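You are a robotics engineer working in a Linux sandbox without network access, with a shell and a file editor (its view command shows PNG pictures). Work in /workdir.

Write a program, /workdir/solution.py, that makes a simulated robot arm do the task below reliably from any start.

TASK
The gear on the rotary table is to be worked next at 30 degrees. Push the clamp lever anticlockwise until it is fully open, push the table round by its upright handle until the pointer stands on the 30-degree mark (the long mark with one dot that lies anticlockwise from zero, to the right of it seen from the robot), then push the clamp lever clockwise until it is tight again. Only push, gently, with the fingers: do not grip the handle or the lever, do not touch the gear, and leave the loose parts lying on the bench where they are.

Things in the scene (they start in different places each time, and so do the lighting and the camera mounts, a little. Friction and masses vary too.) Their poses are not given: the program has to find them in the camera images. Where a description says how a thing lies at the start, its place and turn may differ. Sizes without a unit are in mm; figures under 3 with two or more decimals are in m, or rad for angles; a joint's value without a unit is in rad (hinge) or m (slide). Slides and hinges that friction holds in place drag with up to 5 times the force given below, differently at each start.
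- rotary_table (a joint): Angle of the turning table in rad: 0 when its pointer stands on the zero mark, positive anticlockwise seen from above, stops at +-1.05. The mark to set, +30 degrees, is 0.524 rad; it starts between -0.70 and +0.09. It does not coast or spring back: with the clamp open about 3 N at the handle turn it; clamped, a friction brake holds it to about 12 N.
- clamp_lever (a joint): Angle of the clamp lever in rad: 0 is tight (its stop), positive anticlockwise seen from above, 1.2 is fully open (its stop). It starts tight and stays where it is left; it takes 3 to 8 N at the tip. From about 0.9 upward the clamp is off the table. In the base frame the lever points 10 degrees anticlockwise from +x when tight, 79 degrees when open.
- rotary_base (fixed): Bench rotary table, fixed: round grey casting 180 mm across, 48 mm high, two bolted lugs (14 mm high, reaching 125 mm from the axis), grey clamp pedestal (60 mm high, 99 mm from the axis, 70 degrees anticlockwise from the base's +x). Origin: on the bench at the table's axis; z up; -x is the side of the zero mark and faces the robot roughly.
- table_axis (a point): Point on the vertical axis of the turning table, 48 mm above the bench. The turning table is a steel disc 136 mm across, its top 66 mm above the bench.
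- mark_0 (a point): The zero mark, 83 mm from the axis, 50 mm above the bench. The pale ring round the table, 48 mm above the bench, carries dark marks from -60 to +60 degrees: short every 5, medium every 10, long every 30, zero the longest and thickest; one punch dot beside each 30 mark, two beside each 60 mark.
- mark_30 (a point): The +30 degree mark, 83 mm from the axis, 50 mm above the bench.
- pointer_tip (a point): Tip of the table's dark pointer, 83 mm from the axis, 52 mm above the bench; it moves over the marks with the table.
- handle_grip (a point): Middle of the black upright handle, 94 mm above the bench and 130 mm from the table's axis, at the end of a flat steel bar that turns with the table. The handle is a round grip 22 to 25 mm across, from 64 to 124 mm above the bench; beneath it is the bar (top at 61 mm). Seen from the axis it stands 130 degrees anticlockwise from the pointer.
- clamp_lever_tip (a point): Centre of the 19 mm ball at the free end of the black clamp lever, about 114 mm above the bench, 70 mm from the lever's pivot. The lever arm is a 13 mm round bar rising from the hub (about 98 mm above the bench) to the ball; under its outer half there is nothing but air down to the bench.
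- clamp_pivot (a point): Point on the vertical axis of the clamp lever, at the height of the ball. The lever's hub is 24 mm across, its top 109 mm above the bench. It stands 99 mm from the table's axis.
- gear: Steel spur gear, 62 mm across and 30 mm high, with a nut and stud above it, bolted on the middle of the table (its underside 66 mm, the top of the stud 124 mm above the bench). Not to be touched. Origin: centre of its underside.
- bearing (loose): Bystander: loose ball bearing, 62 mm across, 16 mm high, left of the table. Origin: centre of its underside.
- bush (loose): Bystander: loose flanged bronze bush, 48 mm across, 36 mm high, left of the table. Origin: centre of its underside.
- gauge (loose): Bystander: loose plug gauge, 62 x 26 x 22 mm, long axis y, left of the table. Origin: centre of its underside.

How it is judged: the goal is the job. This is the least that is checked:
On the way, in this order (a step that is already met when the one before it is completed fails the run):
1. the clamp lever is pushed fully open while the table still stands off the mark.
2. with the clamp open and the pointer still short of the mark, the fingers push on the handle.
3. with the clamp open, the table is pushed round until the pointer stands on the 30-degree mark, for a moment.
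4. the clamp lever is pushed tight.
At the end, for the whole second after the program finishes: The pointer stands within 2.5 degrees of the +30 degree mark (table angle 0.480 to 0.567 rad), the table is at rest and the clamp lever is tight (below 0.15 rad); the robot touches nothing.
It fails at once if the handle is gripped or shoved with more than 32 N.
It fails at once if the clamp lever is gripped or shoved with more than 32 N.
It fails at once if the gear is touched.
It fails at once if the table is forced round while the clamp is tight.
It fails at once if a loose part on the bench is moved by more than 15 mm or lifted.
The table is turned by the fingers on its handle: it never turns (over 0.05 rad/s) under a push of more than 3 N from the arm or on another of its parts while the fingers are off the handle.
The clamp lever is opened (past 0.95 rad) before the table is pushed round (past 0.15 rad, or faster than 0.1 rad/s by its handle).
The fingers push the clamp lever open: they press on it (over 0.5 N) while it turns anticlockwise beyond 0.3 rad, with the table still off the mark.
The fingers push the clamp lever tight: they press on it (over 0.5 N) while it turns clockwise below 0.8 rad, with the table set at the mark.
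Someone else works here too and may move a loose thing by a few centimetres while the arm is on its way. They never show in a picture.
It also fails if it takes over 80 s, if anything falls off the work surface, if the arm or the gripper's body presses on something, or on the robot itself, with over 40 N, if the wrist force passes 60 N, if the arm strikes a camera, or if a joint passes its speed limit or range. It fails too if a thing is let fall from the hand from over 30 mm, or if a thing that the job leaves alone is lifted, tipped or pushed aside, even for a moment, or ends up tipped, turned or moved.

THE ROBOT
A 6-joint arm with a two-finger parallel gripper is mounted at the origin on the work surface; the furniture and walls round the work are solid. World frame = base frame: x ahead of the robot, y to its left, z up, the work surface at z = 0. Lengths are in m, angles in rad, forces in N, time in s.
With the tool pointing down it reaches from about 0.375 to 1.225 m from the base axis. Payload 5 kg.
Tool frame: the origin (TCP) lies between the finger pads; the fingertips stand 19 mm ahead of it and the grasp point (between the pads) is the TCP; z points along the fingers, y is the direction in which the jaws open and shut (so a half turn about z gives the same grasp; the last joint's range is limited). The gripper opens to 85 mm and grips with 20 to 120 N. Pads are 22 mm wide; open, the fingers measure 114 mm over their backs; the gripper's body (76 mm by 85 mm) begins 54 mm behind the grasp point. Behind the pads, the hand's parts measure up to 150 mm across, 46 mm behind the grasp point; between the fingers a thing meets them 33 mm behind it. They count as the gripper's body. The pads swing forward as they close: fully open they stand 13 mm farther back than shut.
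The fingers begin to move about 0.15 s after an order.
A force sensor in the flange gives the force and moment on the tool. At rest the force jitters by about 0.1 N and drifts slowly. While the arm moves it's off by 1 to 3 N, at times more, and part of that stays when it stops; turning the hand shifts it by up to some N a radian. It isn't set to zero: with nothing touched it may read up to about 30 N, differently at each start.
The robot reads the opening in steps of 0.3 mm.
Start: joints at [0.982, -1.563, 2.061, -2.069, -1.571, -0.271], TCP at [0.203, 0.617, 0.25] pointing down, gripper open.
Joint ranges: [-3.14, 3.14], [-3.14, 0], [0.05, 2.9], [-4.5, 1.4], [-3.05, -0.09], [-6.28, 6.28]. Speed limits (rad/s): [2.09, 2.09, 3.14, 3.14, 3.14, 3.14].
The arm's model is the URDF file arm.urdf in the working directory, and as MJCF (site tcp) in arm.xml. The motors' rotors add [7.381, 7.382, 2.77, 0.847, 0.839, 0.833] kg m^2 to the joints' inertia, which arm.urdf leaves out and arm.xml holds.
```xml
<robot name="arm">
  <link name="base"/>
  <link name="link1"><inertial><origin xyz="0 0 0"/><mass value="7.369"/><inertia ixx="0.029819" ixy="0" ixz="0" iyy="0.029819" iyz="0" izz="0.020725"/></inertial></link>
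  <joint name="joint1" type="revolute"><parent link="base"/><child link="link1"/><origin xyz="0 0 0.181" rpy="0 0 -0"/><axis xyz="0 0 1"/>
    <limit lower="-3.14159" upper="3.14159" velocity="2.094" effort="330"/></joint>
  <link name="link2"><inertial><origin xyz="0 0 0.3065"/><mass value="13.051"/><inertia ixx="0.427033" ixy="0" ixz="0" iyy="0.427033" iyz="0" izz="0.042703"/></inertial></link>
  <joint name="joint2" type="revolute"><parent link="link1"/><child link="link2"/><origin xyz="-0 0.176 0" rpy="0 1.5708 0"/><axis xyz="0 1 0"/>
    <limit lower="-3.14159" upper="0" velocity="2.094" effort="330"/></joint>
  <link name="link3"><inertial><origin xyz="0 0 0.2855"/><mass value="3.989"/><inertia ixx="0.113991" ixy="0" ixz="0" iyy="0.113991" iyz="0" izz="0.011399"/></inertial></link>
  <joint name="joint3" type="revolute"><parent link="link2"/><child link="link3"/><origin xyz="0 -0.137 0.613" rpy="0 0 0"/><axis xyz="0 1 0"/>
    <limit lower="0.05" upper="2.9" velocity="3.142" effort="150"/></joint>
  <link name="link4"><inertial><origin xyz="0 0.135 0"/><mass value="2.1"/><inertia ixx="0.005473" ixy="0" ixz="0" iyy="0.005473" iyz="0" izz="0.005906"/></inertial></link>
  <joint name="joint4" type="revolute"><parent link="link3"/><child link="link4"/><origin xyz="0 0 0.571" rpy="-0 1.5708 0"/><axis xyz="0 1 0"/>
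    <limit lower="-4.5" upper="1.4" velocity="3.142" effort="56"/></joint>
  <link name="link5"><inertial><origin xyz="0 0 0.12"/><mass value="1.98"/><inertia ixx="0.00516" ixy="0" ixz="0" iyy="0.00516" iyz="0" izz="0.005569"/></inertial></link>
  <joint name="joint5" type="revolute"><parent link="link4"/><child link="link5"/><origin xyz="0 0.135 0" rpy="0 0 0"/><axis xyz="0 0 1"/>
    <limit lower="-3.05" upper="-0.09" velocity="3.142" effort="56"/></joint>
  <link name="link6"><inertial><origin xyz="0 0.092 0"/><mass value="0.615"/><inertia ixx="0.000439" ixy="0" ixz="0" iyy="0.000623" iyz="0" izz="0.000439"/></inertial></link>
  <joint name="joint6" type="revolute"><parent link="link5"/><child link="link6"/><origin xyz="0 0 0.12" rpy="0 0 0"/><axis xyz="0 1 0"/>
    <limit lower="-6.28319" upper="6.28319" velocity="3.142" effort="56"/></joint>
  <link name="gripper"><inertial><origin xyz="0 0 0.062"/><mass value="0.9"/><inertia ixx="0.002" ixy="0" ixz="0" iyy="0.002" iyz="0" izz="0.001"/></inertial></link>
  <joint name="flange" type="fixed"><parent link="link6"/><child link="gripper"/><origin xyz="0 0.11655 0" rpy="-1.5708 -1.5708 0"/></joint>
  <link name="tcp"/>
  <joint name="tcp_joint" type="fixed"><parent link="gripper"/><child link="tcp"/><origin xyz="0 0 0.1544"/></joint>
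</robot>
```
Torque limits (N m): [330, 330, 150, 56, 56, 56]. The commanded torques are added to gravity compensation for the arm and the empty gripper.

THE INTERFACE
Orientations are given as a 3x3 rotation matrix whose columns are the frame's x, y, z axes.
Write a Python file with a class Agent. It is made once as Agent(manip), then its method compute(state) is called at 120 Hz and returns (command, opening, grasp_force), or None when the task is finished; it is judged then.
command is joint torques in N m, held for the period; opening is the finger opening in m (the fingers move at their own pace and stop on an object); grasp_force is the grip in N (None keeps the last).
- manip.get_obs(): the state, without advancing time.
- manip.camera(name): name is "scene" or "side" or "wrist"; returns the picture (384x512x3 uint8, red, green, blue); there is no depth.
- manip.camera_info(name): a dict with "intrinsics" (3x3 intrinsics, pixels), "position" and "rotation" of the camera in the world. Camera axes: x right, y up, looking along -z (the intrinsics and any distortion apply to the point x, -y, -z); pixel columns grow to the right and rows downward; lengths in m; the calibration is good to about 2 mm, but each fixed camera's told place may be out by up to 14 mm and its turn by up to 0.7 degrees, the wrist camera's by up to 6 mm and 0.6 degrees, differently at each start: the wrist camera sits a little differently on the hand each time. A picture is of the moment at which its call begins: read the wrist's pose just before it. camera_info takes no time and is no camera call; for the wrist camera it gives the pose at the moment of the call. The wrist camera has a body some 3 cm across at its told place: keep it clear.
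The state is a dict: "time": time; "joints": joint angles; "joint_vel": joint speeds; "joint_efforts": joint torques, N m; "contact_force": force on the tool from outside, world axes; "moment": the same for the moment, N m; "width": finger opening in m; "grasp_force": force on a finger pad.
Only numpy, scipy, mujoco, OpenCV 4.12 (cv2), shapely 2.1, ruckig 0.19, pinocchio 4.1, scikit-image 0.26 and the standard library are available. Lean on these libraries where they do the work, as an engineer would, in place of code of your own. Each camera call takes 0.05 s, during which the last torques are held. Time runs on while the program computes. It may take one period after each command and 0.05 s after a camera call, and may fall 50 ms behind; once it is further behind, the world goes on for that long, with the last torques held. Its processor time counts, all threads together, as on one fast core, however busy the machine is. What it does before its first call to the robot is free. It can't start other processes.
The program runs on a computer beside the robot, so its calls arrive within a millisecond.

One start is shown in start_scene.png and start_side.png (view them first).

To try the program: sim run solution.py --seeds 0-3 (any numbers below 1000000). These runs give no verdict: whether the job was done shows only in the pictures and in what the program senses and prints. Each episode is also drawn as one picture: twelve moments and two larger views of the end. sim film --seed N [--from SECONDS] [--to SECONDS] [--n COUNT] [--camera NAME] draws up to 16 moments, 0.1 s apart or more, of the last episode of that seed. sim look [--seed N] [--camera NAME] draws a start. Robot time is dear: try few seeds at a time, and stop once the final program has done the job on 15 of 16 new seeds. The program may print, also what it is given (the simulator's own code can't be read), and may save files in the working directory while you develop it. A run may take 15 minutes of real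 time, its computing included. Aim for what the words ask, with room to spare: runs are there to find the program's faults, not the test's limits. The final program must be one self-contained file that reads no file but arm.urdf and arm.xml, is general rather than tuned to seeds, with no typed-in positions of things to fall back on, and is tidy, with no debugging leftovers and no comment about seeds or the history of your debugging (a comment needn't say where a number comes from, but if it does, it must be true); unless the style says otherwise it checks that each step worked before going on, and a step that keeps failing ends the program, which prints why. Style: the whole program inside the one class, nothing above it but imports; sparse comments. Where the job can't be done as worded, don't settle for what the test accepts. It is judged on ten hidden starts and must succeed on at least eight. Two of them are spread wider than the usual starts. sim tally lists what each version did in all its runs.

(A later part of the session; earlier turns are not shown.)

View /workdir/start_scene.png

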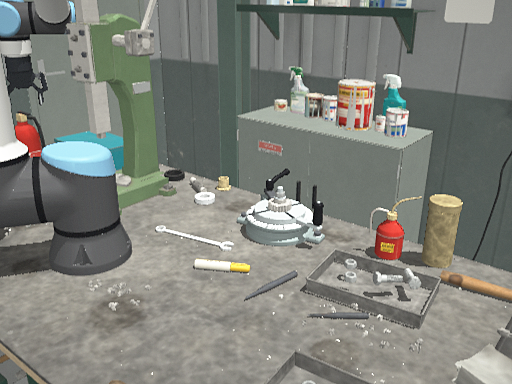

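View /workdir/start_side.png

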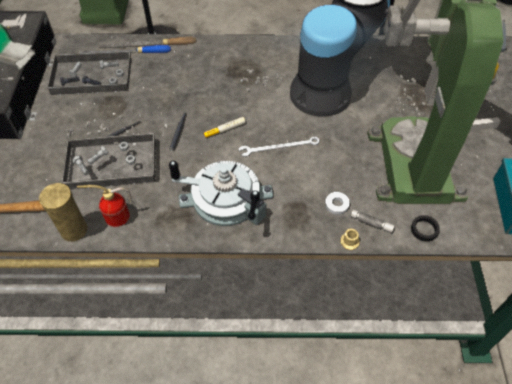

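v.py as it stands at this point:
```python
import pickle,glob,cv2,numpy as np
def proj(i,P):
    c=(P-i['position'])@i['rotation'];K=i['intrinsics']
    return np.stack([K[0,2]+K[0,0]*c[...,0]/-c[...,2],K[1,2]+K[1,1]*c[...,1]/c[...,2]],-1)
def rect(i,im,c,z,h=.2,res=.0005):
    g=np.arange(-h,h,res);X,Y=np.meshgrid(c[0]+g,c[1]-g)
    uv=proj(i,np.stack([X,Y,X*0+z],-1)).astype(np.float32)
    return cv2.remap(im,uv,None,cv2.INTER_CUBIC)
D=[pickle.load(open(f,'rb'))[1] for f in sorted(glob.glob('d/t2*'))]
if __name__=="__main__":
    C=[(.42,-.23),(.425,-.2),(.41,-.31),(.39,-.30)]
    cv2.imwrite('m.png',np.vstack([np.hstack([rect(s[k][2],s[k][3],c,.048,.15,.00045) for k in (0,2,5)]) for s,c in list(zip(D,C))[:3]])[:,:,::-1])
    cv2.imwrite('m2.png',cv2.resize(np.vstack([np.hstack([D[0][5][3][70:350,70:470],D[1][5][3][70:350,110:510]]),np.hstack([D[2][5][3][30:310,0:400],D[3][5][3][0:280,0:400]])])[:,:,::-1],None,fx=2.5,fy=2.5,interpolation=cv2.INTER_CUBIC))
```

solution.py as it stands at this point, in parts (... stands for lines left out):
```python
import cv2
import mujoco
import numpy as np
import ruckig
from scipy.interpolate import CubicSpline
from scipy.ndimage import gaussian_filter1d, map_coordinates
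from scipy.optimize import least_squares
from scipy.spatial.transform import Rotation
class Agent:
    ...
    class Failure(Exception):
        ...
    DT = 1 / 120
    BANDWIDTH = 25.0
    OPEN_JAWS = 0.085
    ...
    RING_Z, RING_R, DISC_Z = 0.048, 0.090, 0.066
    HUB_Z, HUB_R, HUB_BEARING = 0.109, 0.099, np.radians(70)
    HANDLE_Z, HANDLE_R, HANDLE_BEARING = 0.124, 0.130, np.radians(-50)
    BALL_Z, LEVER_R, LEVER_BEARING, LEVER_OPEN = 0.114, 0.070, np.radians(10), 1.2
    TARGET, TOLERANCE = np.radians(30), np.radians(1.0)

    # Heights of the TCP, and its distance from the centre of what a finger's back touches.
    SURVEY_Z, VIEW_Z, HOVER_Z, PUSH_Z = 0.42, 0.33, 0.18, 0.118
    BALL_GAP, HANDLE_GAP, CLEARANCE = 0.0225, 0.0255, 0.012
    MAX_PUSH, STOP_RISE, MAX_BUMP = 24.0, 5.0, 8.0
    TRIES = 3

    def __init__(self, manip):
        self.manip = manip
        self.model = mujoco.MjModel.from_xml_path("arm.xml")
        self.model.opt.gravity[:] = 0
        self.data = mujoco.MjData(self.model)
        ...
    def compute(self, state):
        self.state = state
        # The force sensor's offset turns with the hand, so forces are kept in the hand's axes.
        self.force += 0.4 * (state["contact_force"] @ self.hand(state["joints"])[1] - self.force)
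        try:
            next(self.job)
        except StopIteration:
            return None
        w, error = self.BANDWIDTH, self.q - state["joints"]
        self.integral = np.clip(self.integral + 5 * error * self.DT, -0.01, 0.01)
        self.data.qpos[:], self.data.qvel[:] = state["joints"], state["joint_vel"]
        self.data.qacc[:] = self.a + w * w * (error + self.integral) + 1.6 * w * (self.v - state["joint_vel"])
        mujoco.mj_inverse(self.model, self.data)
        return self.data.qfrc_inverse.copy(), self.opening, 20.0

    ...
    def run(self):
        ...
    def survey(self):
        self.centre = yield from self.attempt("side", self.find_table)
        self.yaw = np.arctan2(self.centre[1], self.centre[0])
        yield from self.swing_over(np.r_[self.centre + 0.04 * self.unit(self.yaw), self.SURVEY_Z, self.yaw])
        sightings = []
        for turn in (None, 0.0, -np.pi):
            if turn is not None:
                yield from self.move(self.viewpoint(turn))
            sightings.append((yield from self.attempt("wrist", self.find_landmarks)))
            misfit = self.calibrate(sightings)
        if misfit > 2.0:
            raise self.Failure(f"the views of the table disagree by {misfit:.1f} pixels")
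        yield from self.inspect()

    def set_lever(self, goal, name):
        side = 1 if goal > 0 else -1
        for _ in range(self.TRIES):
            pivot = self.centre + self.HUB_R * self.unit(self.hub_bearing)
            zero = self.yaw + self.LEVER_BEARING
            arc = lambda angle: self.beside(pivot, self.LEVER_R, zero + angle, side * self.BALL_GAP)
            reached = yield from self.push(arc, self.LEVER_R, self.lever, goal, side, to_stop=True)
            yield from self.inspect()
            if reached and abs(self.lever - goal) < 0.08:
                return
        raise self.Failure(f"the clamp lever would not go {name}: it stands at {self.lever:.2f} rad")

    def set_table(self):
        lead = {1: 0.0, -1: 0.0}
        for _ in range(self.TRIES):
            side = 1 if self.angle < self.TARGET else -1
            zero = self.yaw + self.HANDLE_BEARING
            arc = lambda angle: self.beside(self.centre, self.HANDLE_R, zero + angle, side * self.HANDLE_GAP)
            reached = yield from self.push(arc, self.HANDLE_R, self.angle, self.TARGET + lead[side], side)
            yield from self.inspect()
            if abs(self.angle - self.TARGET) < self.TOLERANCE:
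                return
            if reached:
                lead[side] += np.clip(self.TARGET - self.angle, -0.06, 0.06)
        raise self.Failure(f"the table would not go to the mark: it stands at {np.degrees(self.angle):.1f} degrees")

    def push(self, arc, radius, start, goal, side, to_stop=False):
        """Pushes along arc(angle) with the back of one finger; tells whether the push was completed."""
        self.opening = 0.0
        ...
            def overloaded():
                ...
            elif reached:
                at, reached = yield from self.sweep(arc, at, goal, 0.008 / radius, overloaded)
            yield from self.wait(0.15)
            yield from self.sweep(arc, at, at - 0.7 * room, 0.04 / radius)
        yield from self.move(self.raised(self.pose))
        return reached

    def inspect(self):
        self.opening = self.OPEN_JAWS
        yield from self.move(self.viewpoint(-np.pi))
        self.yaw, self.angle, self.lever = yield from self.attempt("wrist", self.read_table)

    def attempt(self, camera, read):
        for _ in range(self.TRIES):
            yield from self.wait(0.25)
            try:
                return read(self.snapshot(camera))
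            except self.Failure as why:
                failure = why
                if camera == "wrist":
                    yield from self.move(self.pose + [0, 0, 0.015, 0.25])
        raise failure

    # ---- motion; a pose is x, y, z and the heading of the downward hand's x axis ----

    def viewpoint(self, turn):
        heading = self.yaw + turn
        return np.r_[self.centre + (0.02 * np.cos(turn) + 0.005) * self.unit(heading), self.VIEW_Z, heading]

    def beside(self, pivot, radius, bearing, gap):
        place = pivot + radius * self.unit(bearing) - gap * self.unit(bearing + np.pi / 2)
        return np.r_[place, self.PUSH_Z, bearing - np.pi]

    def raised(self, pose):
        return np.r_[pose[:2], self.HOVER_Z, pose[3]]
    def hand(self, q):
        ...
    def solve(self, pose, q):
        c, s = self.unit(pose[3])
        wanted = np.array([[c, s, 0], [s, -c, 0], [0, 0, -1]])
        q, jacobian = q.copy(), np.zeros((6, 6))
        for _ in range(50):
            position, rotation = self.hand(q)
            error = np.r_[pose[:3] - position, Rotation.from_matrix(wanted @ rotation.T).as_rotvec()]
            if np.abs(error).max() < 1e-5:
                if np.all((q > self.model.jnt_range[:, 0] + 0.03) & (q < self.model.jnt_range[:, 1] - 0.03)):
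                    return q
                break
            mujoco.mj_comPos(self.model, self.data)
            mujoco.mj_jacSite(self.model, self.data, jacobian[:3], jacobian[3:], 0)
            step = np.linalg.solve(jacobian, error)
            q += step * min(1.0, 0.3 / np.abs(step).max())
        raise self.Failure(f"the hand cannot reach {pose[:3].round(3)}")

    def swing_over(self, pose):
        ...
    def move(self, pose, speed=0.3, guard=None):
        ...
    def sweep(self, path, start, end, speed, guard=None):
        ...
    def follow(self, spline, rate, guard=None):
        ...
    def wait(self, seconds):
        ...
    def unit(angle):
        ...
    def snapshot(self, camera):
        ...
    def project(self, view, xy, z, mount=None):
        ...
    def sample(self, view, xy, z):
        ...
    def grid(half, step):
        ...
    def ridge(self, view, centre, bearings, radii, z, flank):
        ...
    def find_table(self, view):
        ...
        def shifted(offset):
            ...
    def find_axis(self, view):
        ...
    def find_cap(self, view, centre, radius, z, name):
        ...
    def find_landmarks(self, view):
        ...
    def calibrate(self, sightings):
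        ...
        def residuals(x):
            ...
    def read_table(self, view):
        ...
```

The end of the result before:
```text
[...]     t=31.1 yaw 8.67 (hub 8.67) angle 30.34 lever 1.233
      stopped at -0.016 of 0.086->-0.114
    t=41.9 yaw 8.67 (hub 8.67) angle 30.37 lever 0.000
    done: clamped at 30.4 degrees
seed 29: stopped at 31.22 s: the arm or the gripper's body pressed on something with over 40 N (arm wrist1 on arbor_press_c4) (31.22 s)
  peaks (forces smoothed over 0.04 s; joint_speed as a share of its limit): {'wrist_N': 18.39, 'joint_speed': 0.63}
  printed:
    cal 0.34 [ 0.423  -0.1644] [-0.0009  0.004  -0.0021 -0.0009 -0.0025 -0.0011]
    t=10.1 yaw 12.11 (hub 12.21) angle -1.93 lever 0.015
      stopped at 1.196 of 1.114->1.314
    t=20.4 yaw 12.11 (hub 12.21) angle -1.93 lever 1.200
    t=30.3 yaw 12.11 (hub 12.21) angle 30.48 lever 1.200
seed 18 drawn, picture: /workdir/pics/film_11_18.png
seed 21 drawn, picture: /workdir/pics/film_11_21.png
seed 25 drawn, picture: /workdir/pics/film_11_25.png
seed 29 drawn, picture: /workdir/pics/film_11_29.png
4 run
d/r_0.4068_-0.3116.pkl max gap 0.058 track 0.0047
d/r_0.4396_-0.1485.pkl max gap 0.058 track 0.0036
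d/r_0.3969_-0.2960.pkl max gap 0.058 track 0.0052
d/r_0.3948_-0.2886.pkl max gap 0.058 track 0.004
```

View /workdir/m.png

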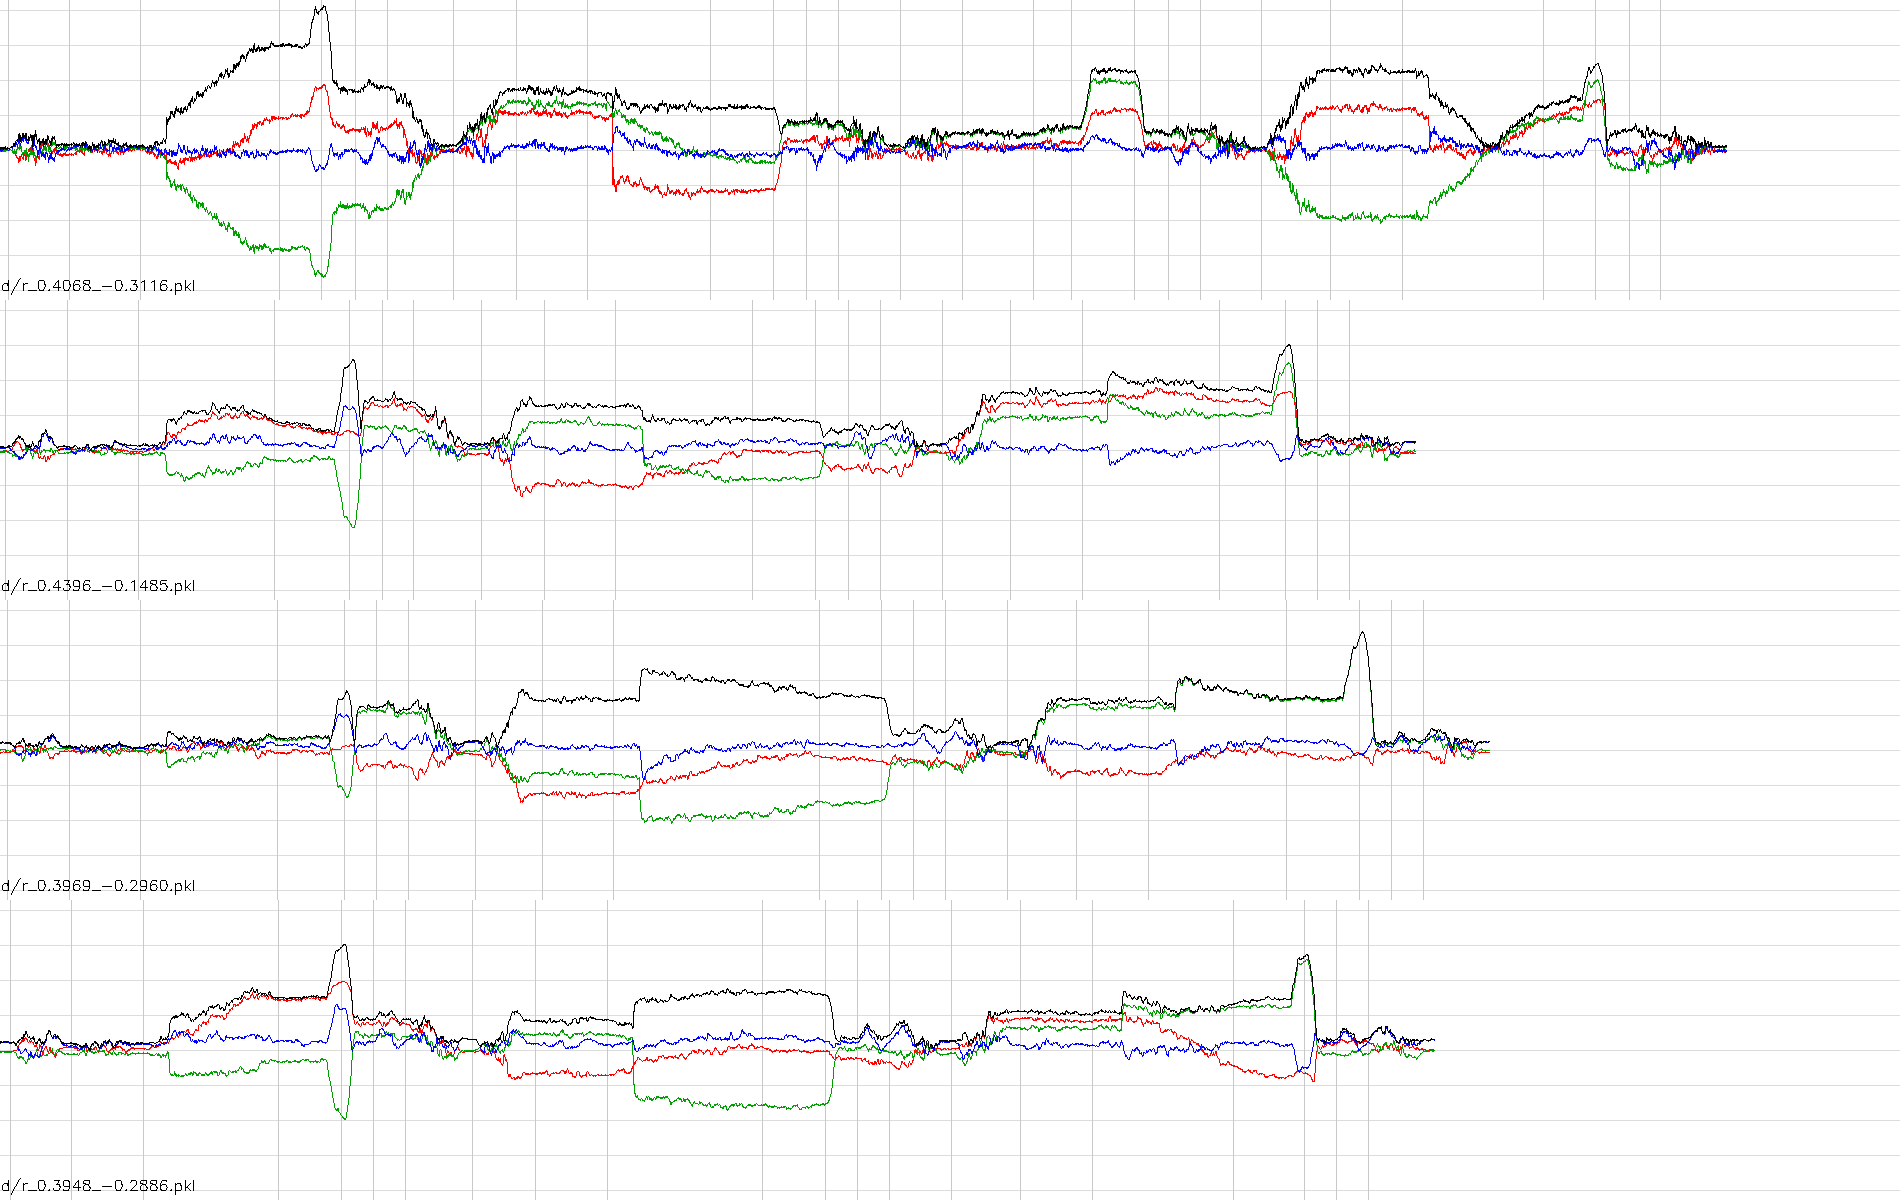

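```bash
cd /workdir; python3 - <<'E'
s=open('solution.py').read()
def rep(a,b):
    global s
    assert a in s,a
    s=s.replace(a,b)
rep('''    MAX_PUSH, STOP_RISE, MAX_BUMP = 24.0, 5.0, 8.0
''','''    LEAN = np.radians(32)
    MAX_PUSH, STOP_RISE, MAX_BUMP = 23.0, 4.0, 8.0
''')
rep("self.SURVEY_Z, self.yaw])","self.SURVEY_Z, self.yaw, 0])")
rep("(None, 0.0, -np.pi)","(None, 0.0, np.pi)")
rep("self.viewpoint(-np.pi)","self.viewpoint(np.pi)")
rep("[0, 0, 0.015, 0.25]","[0, 0, 0.015, -0.25, 0]")
rep("self.VIEW_Z, heading]","self.VIEW_Z, heading, 0]")
a=s.index("    def set_lever");b=s.index("    def push")
s=s[:a]+'''    def set_lever(self, goal, name):
        side = 1 if goal > 0 else -1
        for tries in range(1, self.TRIES + 1):
            reached = yield from self.push(lambda angle: self.at_lever(angle, side), self.LEVER_R,
                                           self.lever, goal, side, stop_rise=tries * self.STOP_RISE)
            yield from self.inspect()
            if reached and abs(self.lever - goal) < 0.08:
                return
        raise self.Failure(f"the clamp lever would not go {name}: it stands at {self.lever:.2f} rad")

    def set_table(self):
        lead = {1: 0.0, -1: 0.0}
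        for _ in range(self.TRIES):
            side = 1 if self.angle < self.TARGET else -1
            reached = yield from self.push(lambda angle: self.at_handle(angle, side), self.HANDLE_R,
                                           self.angle, self.TARGET + lead[side], side)
            yield from self.inspect()
            if abs(self.angle - self.TARGET) < self.TOLERANCE:
                return
            if reached:
                lead[side] += np.clip(self.TARGET - self.angle, -0.06, 0.06)
        raise self.Failure(f"the table would not go to the mark: it stands at {np.degrees(self.angle):.1f} degrees")

'''+s[b:]
a=s.index("    def push");b=s.index("    def inspect")
s=s[:a]+'''    def push(self, arc, radius, start, goal, side, stop_rise=None):
        """Pushes along arc(angle) with the back of one finger and tells whether it got to the goal.

        With stop_rise the goal is a hard stop, felt as that many newtons on top of the drag.
        """
        self.opening = 0.0
        room = side * self.CLEARANCE / radius
        at = start - room
        yield from self.move(self.raised(arc(at)))
        yield from self.wait(0.2)
        if self.state["width"] > 0.003:
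            raise self.Failure("the fingers did not shut")
        reached = yield from self.move(arc(at), 0.07, self.force_guard(self.MAX_BUMP))
        if reached:
            yield from self.wait(0.2)
            overloaded = self.force_guard(self.MAX_PUSH)
            near = goal - side * 0.006 / radius
            if side * (near - at) > 0:
                at, reached = yield from self.sweep(arc, at, near, 0.035 / radius, overloaded)
            if reached and stop_rise:
                at, _ = yield from self.sweep(arc, at, at + side * 0.002 / radius, 0.008 / radius, overloaded)
                stopped = self.force_guard(stop_rise)
                at, free = yield from self.sweep(arc, at, goal + side * 0.008 / radius, 0.005 / radius,
                                                 lambda: stopped() or overloaded())
                reached = not free
            elif reached:
                at, reached = yield from self.sweep(arc, at, goal, 0.008 / radius, overloaded)
            yield from self.sweep(arc, at, at - 0.7 * room, 0.04 / radius)
        yield from self.move(self.raised(self.pose))
        return reached

    def force_guard(self, limit):
        rest = self.force.copy()
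        return lambda: np.linalg.norm(self.force - rest) > limit

'''+s[b:]
rep("a pose is x, y, z and the heading of the downward hand's x axis","a pose is x, y, z, the heading of the hand's x axis, and the hand's lean back from it")
a=s.index("    def beside");b=s.index("    def hand(")
s=s[:a]+'''    def at_lever(self, angle, side):
        """The hand leans towards the pivot as the lever points left, which keeps the wrist clear of the press."""
        bearing = self.yaw + self.LEVER_BEARING + angle
        ball = self.centre + self.HUB_R * self.unit(self.hub_bearing) + self.LEVER_R * self.unit(bearing)
        lean = self.LEAN * np.sin(np.clip(bearing, 0, np.pi / 2)) ** 2
        return np.r_[ball - side * self.BALL_GAP * self.unit(bearing + np.pi / 2), self.PUSH_Z, bearing, lean]

    def at_handle(self, angle, side):
        bearing = self.yaw + self.HANDLE_BEARING + angle
        grip = self.centre + self.HANDLE_R * self.unit(bearing)
        return np.r_[grip - side * self.HANDLE_GAP * self.unit(bearing + np.pi / 2), self.PUSH_Z, bearing + np.pi, 0]

    def raised(self, pose):
        return np.r_[pose[:2], self.HOVER_Z, pose[3:]]

'''+s[b:]
rep('''        c, s = self.unit(pose[3])
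        wanted = np.array([[c, s, 0], [s, -c, 0], [0, 0, -1]])
''','''        wanted = Rotation.from_euler("ZYX", [pose[3], -pose[4], np.pi]).as_matrix()
''')
rep('''        # The force sensor's offset turns with the hand, so forces are kept in the hand's axes.
''','''        # Forces are kept in the hand's axes, in which a push round an arc keeps its direction.
''')
open('solution.py','w').write(s)
E
cat > clr.py <<'E'
import numpy as np,mujoco,sys,itertools
from solution import Agent
class M:
    def get_obs(s): return dict(joints=np.array([0.982, -1.563, 2.061, -2.069, -1.571, -0.271]))
boxes={'hub':((.255,.065,.445),(.335,.135,.52)),'shaft':((.27,.1,.46),(.31,.22,.5)),'head':((.185,.205,.36),(.40,.30,.55)),'ram':((.2,.23,.19),(.245,.275,.62)),'col':((.29,.205,0),(.40,.30,.4)),'foot':((.11,.13,0),(.42,.37,.05))}
lev=np.linspace([.29,.1,.5],[.46,.1,.8],20)
caps=[('link2',(0,0,0),(0,0,.613),.06),('link2',(0,-.1,0),(0,0.005,0),.08),('link3',(0,0,0),(0,.14,0),.062),('link3',(0,0,0),(0,0,.571),.048),('link4',(0,-.01,0),(0,.135,0),.056),('link5',(0,0,-.02),(0,0,.12),.056),('link6',(0,-.02,0),(0,.11,0),.05),('gripper',(0,0,0),(0,0,.09),.06),('gripper',(.085,.01,.03),(.085,.01,.03),.025)]
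def clear(a,q):
    a.hand(q);best=(9,)
    for n,p,r,rad in caps:
        b=a.data.body(n);P=b.xpos+np.linspace(p,r,15)@b.xmat.reshape(3,3).T
        for k,(lo,hi) in boxes.items():best=min(best,(round(np.linalg.norm(P-np.clip(P,lo,hi),axis=1).min()-rad,3),n,k))
        best=min(best,(round(np.linalg.norm(P[:,None]-lev,axis=2).min()-rad-.02,3),n,'lever'))
    return best
def run(c,yaw,lean):
    a=Agent(M());a.LEAN=np.radians(lean);a.centre=np.array(c);a.yaw=np.radians(yaw);a.hub_bearing=a.yaw+a.HUB_BEARING;res={};tag=['swing'];Q=[]
    def follow(sp,rate,guard=None):
        for u in np.linspace(0,1,12):
            res[tag[0]]=min(res.get(tag[0],(9,)),clear(a,sp(u)));Q.append(np.r_[sp(u),abs(sp(u,1)*rate/[2.09,2.09,3.14,3.14,3.14,3.14]).max()])
        a.q=sp(1);return 1.0
        yield
    a.follow=follow;b=np.arctan2(c[1],c[0]);go=list
    go(a.swing_over(np.r_[a.centre+.04*a.unit(b),.42,b,0]));tag[0]='view'
    go(a.move(a.viewpoint(0)));go(a.move(a.viewpoint(np.pi)))
    for tag[0],f,s,e in (('open',lambda x:a.at_lever(x,1),-.17,1.25),('handle',lambda x:a.at_handle(x,1),-.8,.52),('close',lambda x:a.at_lever(x,-1),1.38,-.05)):
        go(a.move(a.raised(f(s))));go(a.move(f(s)));go(a.sweep(f,s,e,.5));go(a.move(a.raised(a.pose)));go(a.move(a.viewpoint(np.pi)))
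    Q=np.array(Q)
    return [(k,float(v[0]),*v[1:]) for k,v in res.items() if v[0]<.06],'q3max %.2f q6 %.2f..%.2f speed %.2f'%(Q[:,2].max(),Q[:,5].min(),Q[:,5].max(),Q[:,6].max())
if __name__=="__main__":
  for c,y in [((.423,-.164),12),((.44,-.148),-9)]:print(c,y,run(c,y,0))
  for c,y in itertools.product([(.423,-.164),(.40,-.13),(.44,-.10),(.36,-.25),(.40,-.38)],(-55,-20,12,35)):print(c,y,run(c,y,32))
E
python3 clr.py
```

```text
(0.423, -0.164) 12 ([('swing', 0.006, 'link3', 'ram'), ('view', 0.044, 'link2', 'ram'), ('open', -0.048, 'link5', 'hub'), ('handle', 0.032, 'link2', 'head'), ('close', -0.051, 'link5', 'hub')], 'q3max 2.60 q6 -4.09..-0.27 speed 0.78')
(0.44, -0.148) -9 ([('swing', 0.006, 'link3', 'ram'), ('view', 0.044, 'link2', 'ram'), ('open', 0.009, 'link5', 'hub'), ('handle', 0.031, 'link2', 'head'), ('close', -0.043, 'link5', 'hub')], 'q3max 2.50 q6 -3.68..-0.27 speed 0.78')
(0.423, -0.164) -55 ([('swing', 0.006, 'link3', 'ram'), ('view', 0.044, 'link2', 'ram'), ('open', 0.037, 'link2', 'head'), ('handle', 0.021, 'link2', 'head'), ('close', 0.037, 'link2', 'head')], 'q3max 2.66 q6 -2.95..0.28 speed 0.78')
(0.423, -0.164) -20 ([('swing', 0.006, 'link3', 'ram'), ('view', 0.044, 'link2', 'ram'), ('open', 0.044, 'link2', 'ram'), ('handle', 0.024, 'link2', 'head'), ('close', 0.043, 'link5', 'hub')], 'q3max 2.55 q6 -3.54..-0.21 speed 0.82')
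(0.423, -0.164) 12 ([('swing', 0.006, 'link3', 'ram'), ('view', 0.044, 'link2', 'ram'), ('open', 0.03, 'link5', 'hub'), ('handle', 0.032, 'link2', 'head'), ('close', -0.017, 'link5', 'hub')], 'q3max 2.61 q6 -4.09..-0.27 speed 0.86')
(0.423, -0.164) 35 ([('swing', 0.006, 'link3', 'ram'), ('view', 0.044, 'link2', 'ram'), ('open', 0.007, 'link5', 'hub'), ('handle', 0.037, 'link2', 'head'), ('close', -0.018, 'link5', 'hub')], 'q3max 2.66 q6 -4.48..-0.27 speed 0.84')
(0.4, -0.13) -55 ([('swing', 0.006, 'link3', 'ram'), ('view', 0.044, 'link2', 'ram'), ('open', 0.041, 'link2', 'head'), ('handle', 0.019, 'link2', 'head'), ('close', 0.029, 'link5', 'hub')], 'q3max 2.71 q6 -2.93..0.31 speed 0.79')
(0.4, -0.13) -20 ([('swing', 0.006, 'link3', 'ram'), ('view', 0.044, 'link2', 'ram'), ('open', 0.035, 'link5', 'hub'), ('handle', 0.023, 'link2', 'head'), ('close', 0.022, 'link5', 'hub')], 'q3max 2.61 q6 -3.52..-0.18 speed 0.84')
(0.4, -0.13) 12 ([('swing', 0.006, 'link3', 'ram'), ('view', 0.044, 'link2', 'ram'), ('open', -0.008, 'link5', 'hub'), ('handle', 0.032, 'link2', 'head'), ('close', -0.049, 'link5', 'hub')], 'q3max 2.66 q6 -4.06..-0.27 speed 0.88')
(0.4, -0.13) 35 ([('swing', 0.006, 'link3', 'ram'), ('view', 0.044, 'link2', 'ram'), ('open', -0.021, 'link5', 'hub'), ('handle', 0.037, 'link2', 'head'), ('close', -0.037, 'link5', 'hub')], 'q3max 2.71 q6 -4.46..-0.27 speed 0.86')
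(0.44, -0.1) -55 ([('swing', 0.006, 'link3', 'ram'), ('view', 0.045, 'link2', 'ram'), ('open', 0.038, 'link2', 'head'), ('handle', 0.033, 'link2', 'head'), ('close', 0.038, 'link2', 'head')], 'q3max 2.68 q6 -2.81..0.39 speed 0.77')
(0.44, -0.1) -20 ([('swing', 0.006, 'link3', 'ram'), ('view', 0.047, 'link2', 'ram'), ('open', 0.031, 'link5', 'hub'), ('handle', 0.034, 'link2', 'head'), ('close', 0.009, 'link5', 'hub')], 'q3max 2.58 q6 -3.40..-0.09 speed 0.82')
(0.44, -0.1) 12 ([('swing', 0.006, 'link3', 'ram'), ('view', 0.043, 'link5', 'lever'), ('open', 0.004, 'link5', 'hub'), ('handle', 0.038, 'link2', 'head'), ('close', -0.029, 'link5', 'hub')], 'q3max 2.61 q6 -3.94..-0.27 speed 0.86')
(0.44, -0.1) 35 ([('swing', 0.006, 'link3', 'ram'), ('view', 0.035, 'link5', 'lever'), ('open', -0.034, 'link5', 'hub'), ('handle', 0.038, 'link5', 'lever'), ('close', -0.045, 'link5', 'hub')], 'q3max 2.66 q6 -4.34..-0.27 speed 0.85')
(0.36, -0.25) -55 ([('swing', 0.006, 'link3', 'ram'), ('view', 0.03, 'link2', 'head'), ('open', 0.031, 'link2', 'head'), ('handle', -0.015, 'link2', 'head'), ('close', 0.031, 'link2', 'head')], 'q3max 2.64 q6 -3.19..0.09 speed 0.80')
(0.36, -0.25) -20 ([('swing', 0.006, 'link3', 'ram'), ('view', 0.033, 'link2', 'head'), ('open', 0.033, 'link2', 'head'), ('handle', 0.004, 'link2', 'head'), ('close', 0.033, 'link2', 'head')], 'q3max 2.56 q6 -3.79..-0.27 speed 0.84')
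(0.36, -0.25) 12 ([('swing', 0.006, 'link3', 'ram'), ('view', 0.034, 'link2', 'head'), ('open', 0.034, 'link2', 'head'), ('handle', 0.02, 'link2', 'head'), ('close', 0.029, 'link2', 'head')], 'q3max 2.64 q6 -4.33..-0.27 speed 0.86')
(0.36, -0.25) 35 ([('swing', 0.006, 'link3', 'ram'), ('view', 0.034, 'link2', 'head'), ('open', 0.029, 'link2', 'head'), ('handle', 0.027, 'link2', 'head'), ('close', 0.02, 'link2', 'head')], 'q3max 2.69 q6 -4.73..-0.27 speed 0.82')
(0.4, -0.38) -55 ([('swing', 0.006, 'link3', 'ram'), ('view', 0.027, 'link2', 'head'), ('open', 0.014, 'link2', 'hub'), ('handle', 0.023, 'link2', 'head'), ('close', 0.015, 'link2', 'hub')], 'q3max 2.44 q6 -3.26..0.01 speed 0.76')
(0.4, -0.38) -20 ([('swing', 0.006, 'link3', 'ram'), ('view', 0.027, 'link2', 'head'), ('open', 0.027, 'link2', 'head'), ('handle', 0.017, 'link2', 'hub'), ('close', 0.027, 'link2', 'head')], 'q3max 2.40 q6 -3.85..-0.27 speed 0.80')
(0.4, -0.38) 12 ([('swing', 0.006, 'link3', 'ram'), ('view', 0.027, 'link2', 'head'), ('open', 0.027, 'link2', 'head'), ('handle', 0.014, 'link2', 'hub'), ('close', 0.027, 'link2', 'head')], 'q3max 2.48 q6 -4.40..-0.27 speed 0.80')
(0.4, -0.38) 35 ([('swing', 0.006, 'link3', 'ram'), ('view', 0.027, 'link2', 'head'), ('open', 0.027, 'link2', 'head'), ('handle', 0.014, 'link2', 'hub'), ('close', 0.026, 'link2', 'head')], 'q3max 2.53 q6 -4.80..-0.27 speed 0.78')
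```

```bash
cd /workdir; cat > ov.py <<'E'
from v import *
import itertools,clr
l,s=pickle.load(open(sorted(glob.glob('d/t1*'))[-1],'rb'))
out=[]
for x,(r0,c0) in ((s[0],(30,290)),(s[2],(0,0)),(D[2][1],(0,20)),(D[2][0],(0,290))):
    im=cv2.resize(x[3][:,:,::-1],None,fx=4,fy=4,interpolation=cv2.INTER_CUBIC)
    for k,(lo,hi) in clr.boxes.items():
        if k in('foot','col','shaft'):continue
        P=np.array(list(itertools.product(*zip(lo,hi))));u=((proj(x[2],P)+.5)*4).astype(int)
        for i in range(8):
            for b in (1,2,4):cv2.line(im,tuple(map(int,u[i])),tuple(map(int,u[i^b])),(0,0,255),1)
    for u in ((proj(x[2],clr.lev)+.5)*4).astype(int):cv2.circle(im,tuple(map(int,u)),3,(255,0,0),-1)
    out.append(im[r0*4:r0*4+840,c0*4:c0*4+880])
cv2.imwrite('m.png',np.vstack([np.hstack(out[:2]),np.hstack(out[2:])]))
E
python3 ov.py; sim film --seed 29 --from 30.6 --to 31.3 --n 4 --camera side
```

View /workdir/m.png

View /workdir/pics/film_11_29.png

```text
picture: /workdir/pics/part_2_29.png
```

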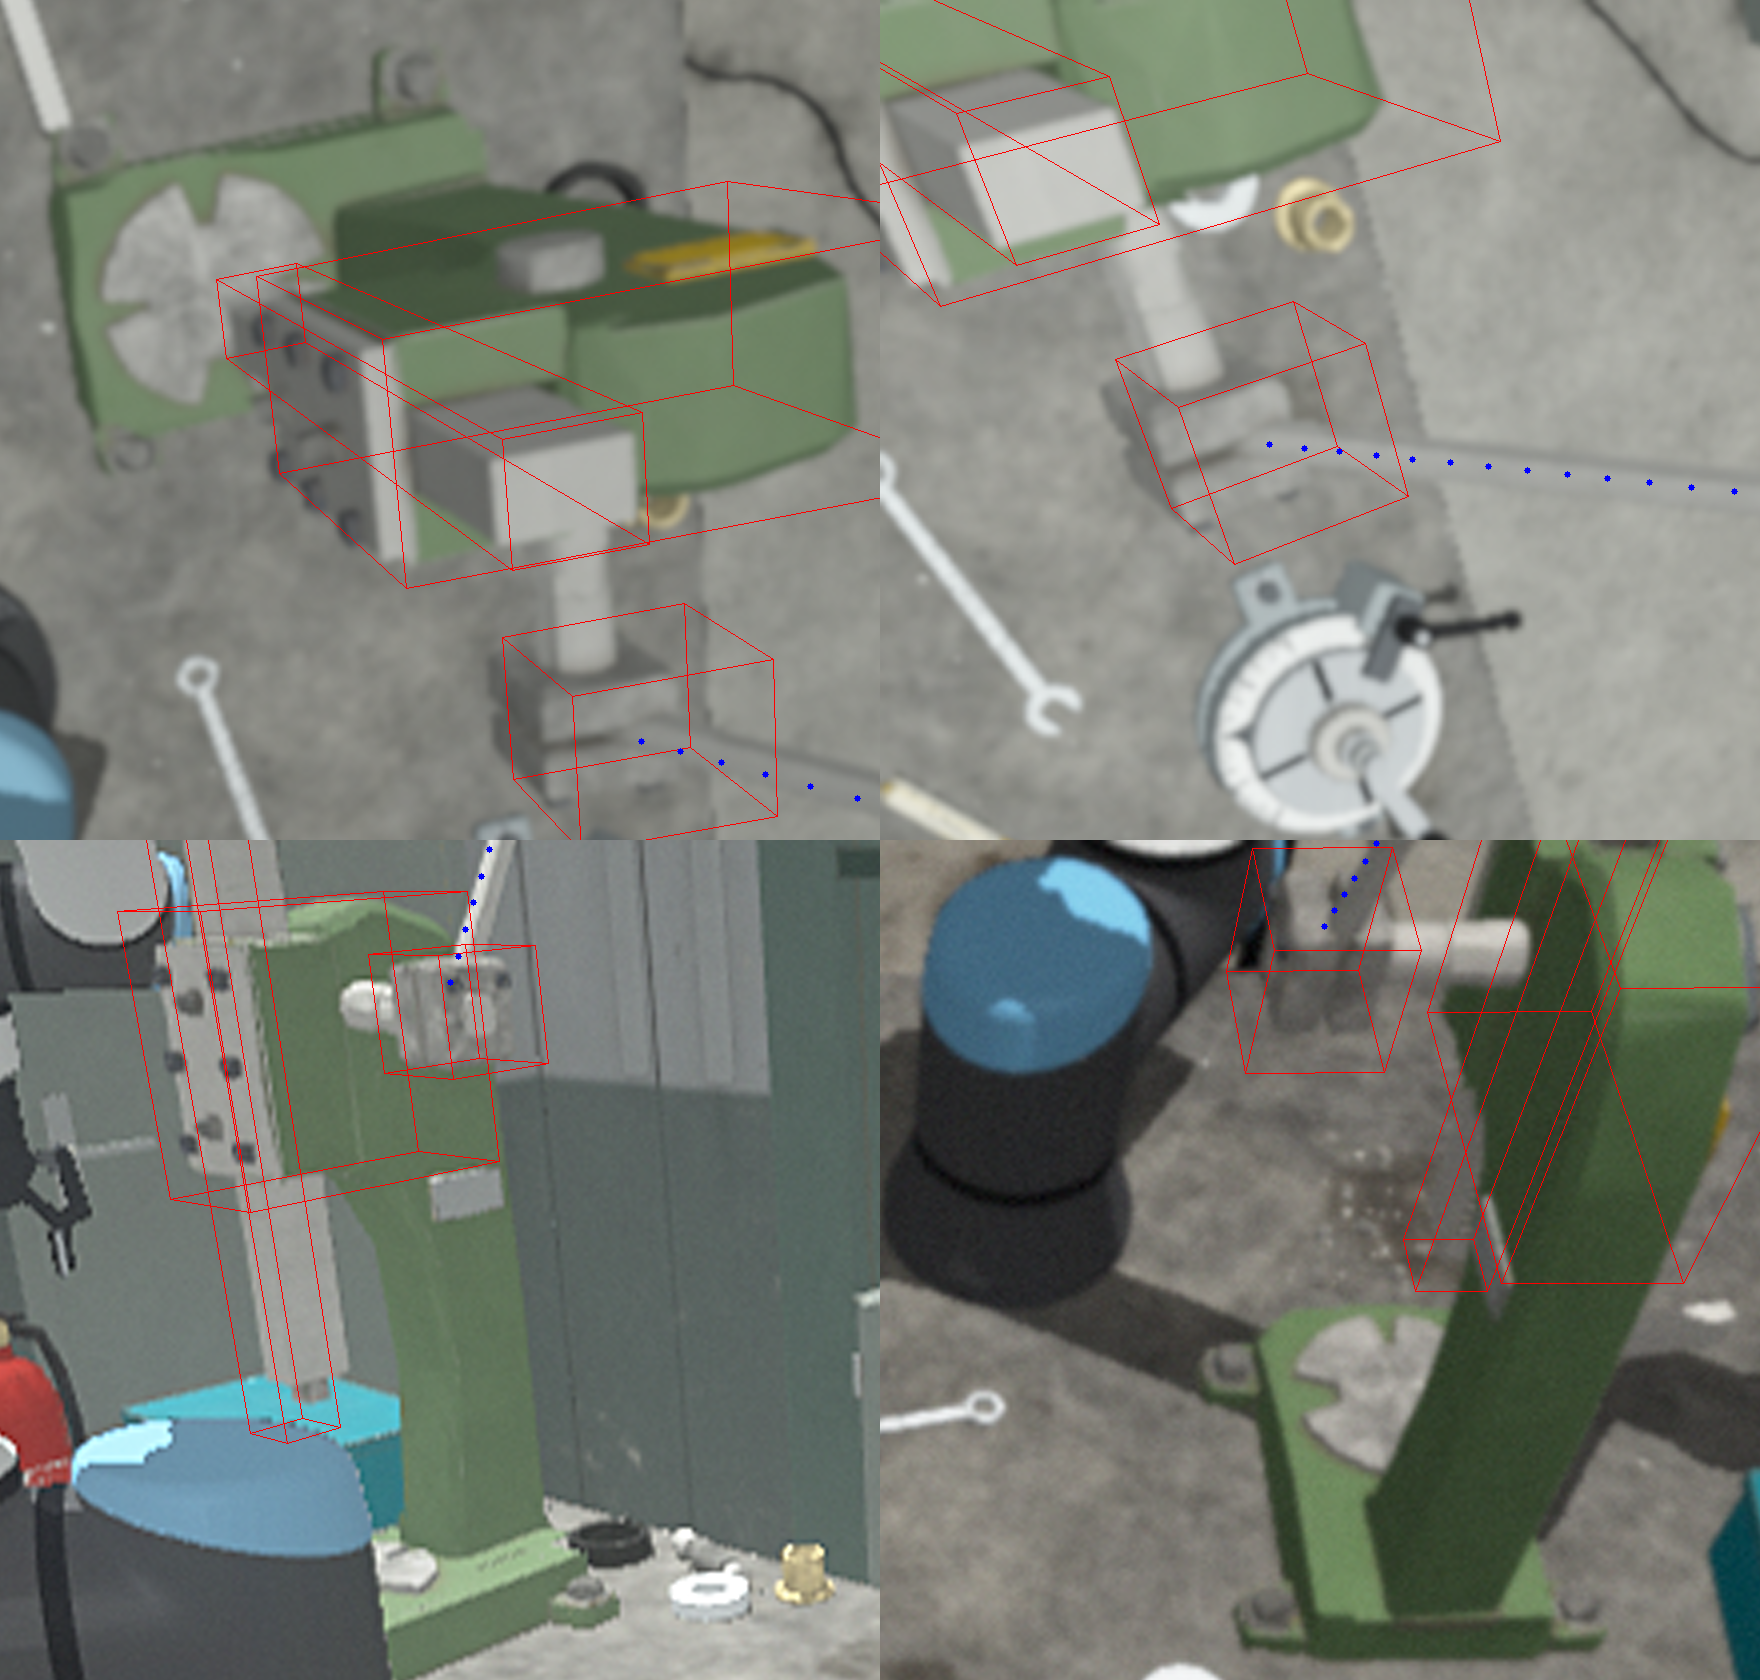

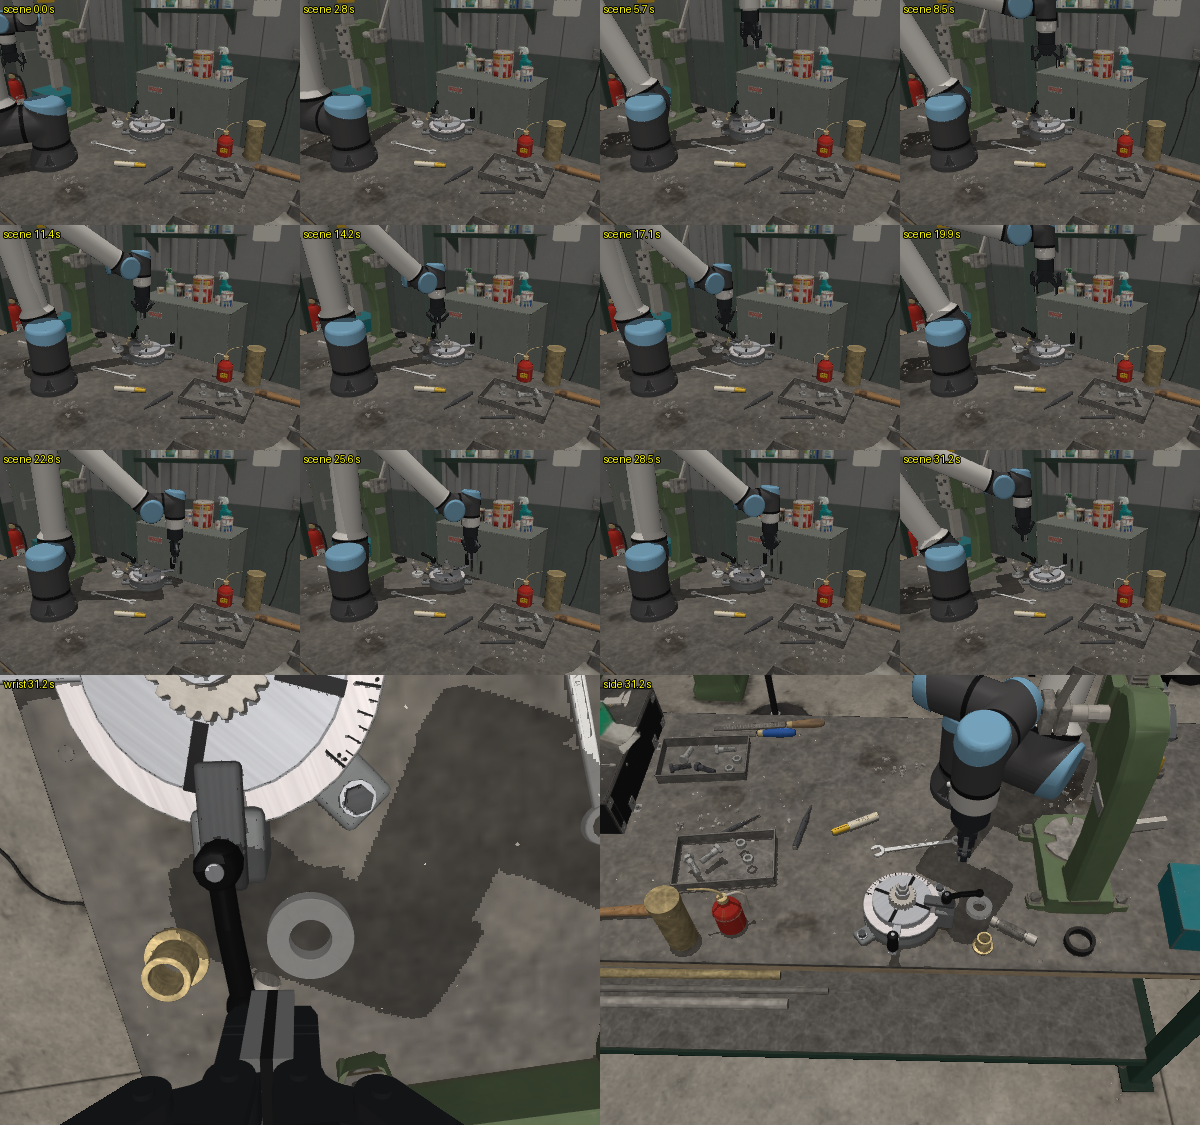

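```bash
cd /workdir; python3 - <<'E'
s=open('solution.py').read()
def rep(a,b):
    global s
    assert a in s,a
    s=s.replace(a,b)
rep('''    LEAN = np.radians(32)
''','''    LEAN, LEAN_BEARING = np.radians(22), np.radians(-60)
''')
rep("and the hand's lean back from it","and its lean away from the press")
a=s.index("    def at_lever");b=s.index("    def hand(")
s=s[:a]+'''    def at_lever(self, angle, side):
        """The farther left the clamp stands, the more the hand leans, to keep the wrist clear of the press."""
        pivot = self.centre + self.HUB_R * self.unit(self.hub_bearing)
        bearing, lean = self.yaw + self.LEVER_BEARING + angle, np.interp(pivot[1], [-0.2, -0.08], [0, self.LEAN])
        ball = np.r_[pivot + self.LEVER_R * self.unit(bearing), self.BALL_Z]
        return np.r_[ball + self.attitude(bearing, lean) @ [0, side * self.BALL_GAP, -0.004], bearing, lean]

    def at_handle(self, angle, side):
        bearing = self.yaw + self.HANDLE_BEARING + angle
        grip = self.centre + self.HANDLE_R * self.unit(bearing)
        return np.r_[grip - side * self.HANDLE_GAP * self.unit(bearing + np.pi / 2), self.PUSH_Z, bearing + np.pi, 0]

    def raised(self, pose):
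        return np.r_[pose[:3] - self.LIFT * self.attitude(*pose[3:])[:, 2], pose[3:]]

    def attitude(self, heading, lean):
        tilt = Rotation.from_rotvec(np.r_[lean * self.unit(self.LEAN_BEARING + np.pi / 2), 0])
        return (tilt * Rotation.from_euler("ZX", [heading, np.pi])).as_matrix()

'''+s[b:]
rep('''Rotation.from_euler("ZYX", [pose[3], -pose[4], np.pi]).as_matrix()''','self.attitude(*pose[3:])')
rep("SURVEY_Z, VIEW_Z, HOVER_Z, PUSH_Z = 0.42, 0.33, 0.18, 0.118","SURVEY_Z, VIEW_Z, PUSH_Z, LIFT = 0.42, 0.33, 0.118, 0.06")
open('solution.py','w').write(s)
s=open('clr.py').read()
rep("((.255,.065,.445),(.335,.135,.52))","((.253,.073,.45),(.322,.13,.515))")
rep("((.185,.205,.36),(.40,.30,.55))","((.187,.21,.365),(.38,.30,.535))")
rep("def run(c,yaw,lean):","def run(c,yaw,lean,lb=-60):")
rep("a.LEAN=np","a.LEAN_BEARING=np.radians(lb);a.LEAN=np")
rep("np.linspace(0,1,12)","np.linspace(0,1,7)")
rep("if v[0]<.06","if v[0]<.045 and k not in('swing',)")
s=s[:s.index('if __name')]
open('clr.py','w').write(s)
E
cat > clr2.py <<'E'
from clr import *
from multiprocessing import Pool
cases=[((.423,-.164),12),((.44,-.148),-9),((.40,-.13),25),((.44,-.10),25),((.40,-.13),-45),((.38,-.22),20),((.45,-.22),20),((.45,-.33),-45),((.37,-.33),-55),((.37,-.25),-45)]
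def f(p):
    o=[]
    for c,y in cases:
        r=[x for x in run(c,y,*p)[0] if x[0] in('open','close')];m=min(r,key=lambda x:x[1]) if r else (0,.045,'link-','-');o.append(f"{m[1]*1000:4.0f}{m[2][-1]}{m[3][:2]}")
    return p,' '.join(o)
for r in Pool(4).map(f,[(0,0)]+list(itertools.product((15,22,28),(-90,-60,-30,0)))):print(*r)
for c,y in cases:print(c,y,[x for x in run(c,y,22)[0] if x[0] in('view','handle')])
E
OMP_NUM_THREADS=1 python3 clr2.py
```

```text
(0, 0)  -435hu  -285hu  -554hu  -564hu   245hu  -125hu    05hu   192hu   282he   372he
(15, -90)   185hu   285hu  -155hu  -305hu   442he   295hu   435hu   192hu   282he   372he
(15, -60)   155hu   432he  -175hu  -275hu   422he   285hu   425hu   192hu   282he   372he
(15, -30)    35hu   422he  -305hu  -455hu   412he   175hu   315hu   192hu   282he   372he
(15, 0)  -155hu   432he  -555hu  -475hu   412he   -25hu   135hu   192hu   282he   372he
(22, -90)   442ra   442he   125hu   -35hu   442he   442ra   442ra   192hu   282he   372he
(22, -60)   435hu   402he    75hu   -35hu   412he   442ra   442ra   192hu   282he   372he
(22, -30)   345hu   372he  -135hu  -125hu   372he   295hu   442he   192hu   282he   372he
(22, 0)   165hu   362he  -445hu  -125hu   362he    55hu   255hu   192hu   282he   372he
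(28, -90)   442ra   432he   345hu   205hu   442he   442ra   442ra   192hu   282he   372he
(28, -60)   432he   392he   275hu   195hu   402he   442ra   442he   192hu   282he   372he
(28, -30)   392he   332he   105hu   175hu   352he   395hu   422he   192hu   282he   372he
(28, 0)   402he   302he  -165hu    75le   322he    95hu   385hu   192hu   282he   372he
(0.423, -0.164) 12 [('view', 0.044, 'link2', 'ram'), ('handle', 0.037, 'link2', 'head')]
(0.44, -0.148) -9 [('view', 0.044, 'link2', 'ram'), ('handle', 0.035, 'link2', 'head')]
(0.4, -0.13) 25 [('view', 0.044, 'link2', 'ram'), ('handle', 0.04, 'link2', 'head')]
(0.44, -0.1) 25 [('view', 0.038, 'link5', 'lever'), ('handle', 0.04, 'link5', 'lever')]
(0.4, -0.13) -45 [('view', 0.044, 'link2', 'ram'), ('handle', 0.023, 'link2', 'head')]
(0.38, -0.22) 20 [('handle', 0.033, 'link2', 'head')]
(0.45, -0.22) 20 [('handle', 0.037, 'link2', 'hub')]
(0.45, -0.33) -45 [('view', 0.039, 'link2', 'head'), ('handle', 0.019, 'link2', 'hub')]
(0.37, -0.33) -55 [('view', 0.028, 'link2', 'head'), ('handle', 0.008, 'link2', 'head')]
(0.37, -0.25) -45 [('view', 0.037, 'link2', 'head'), ('handle', -0.005, 'link2', 'head')]
```

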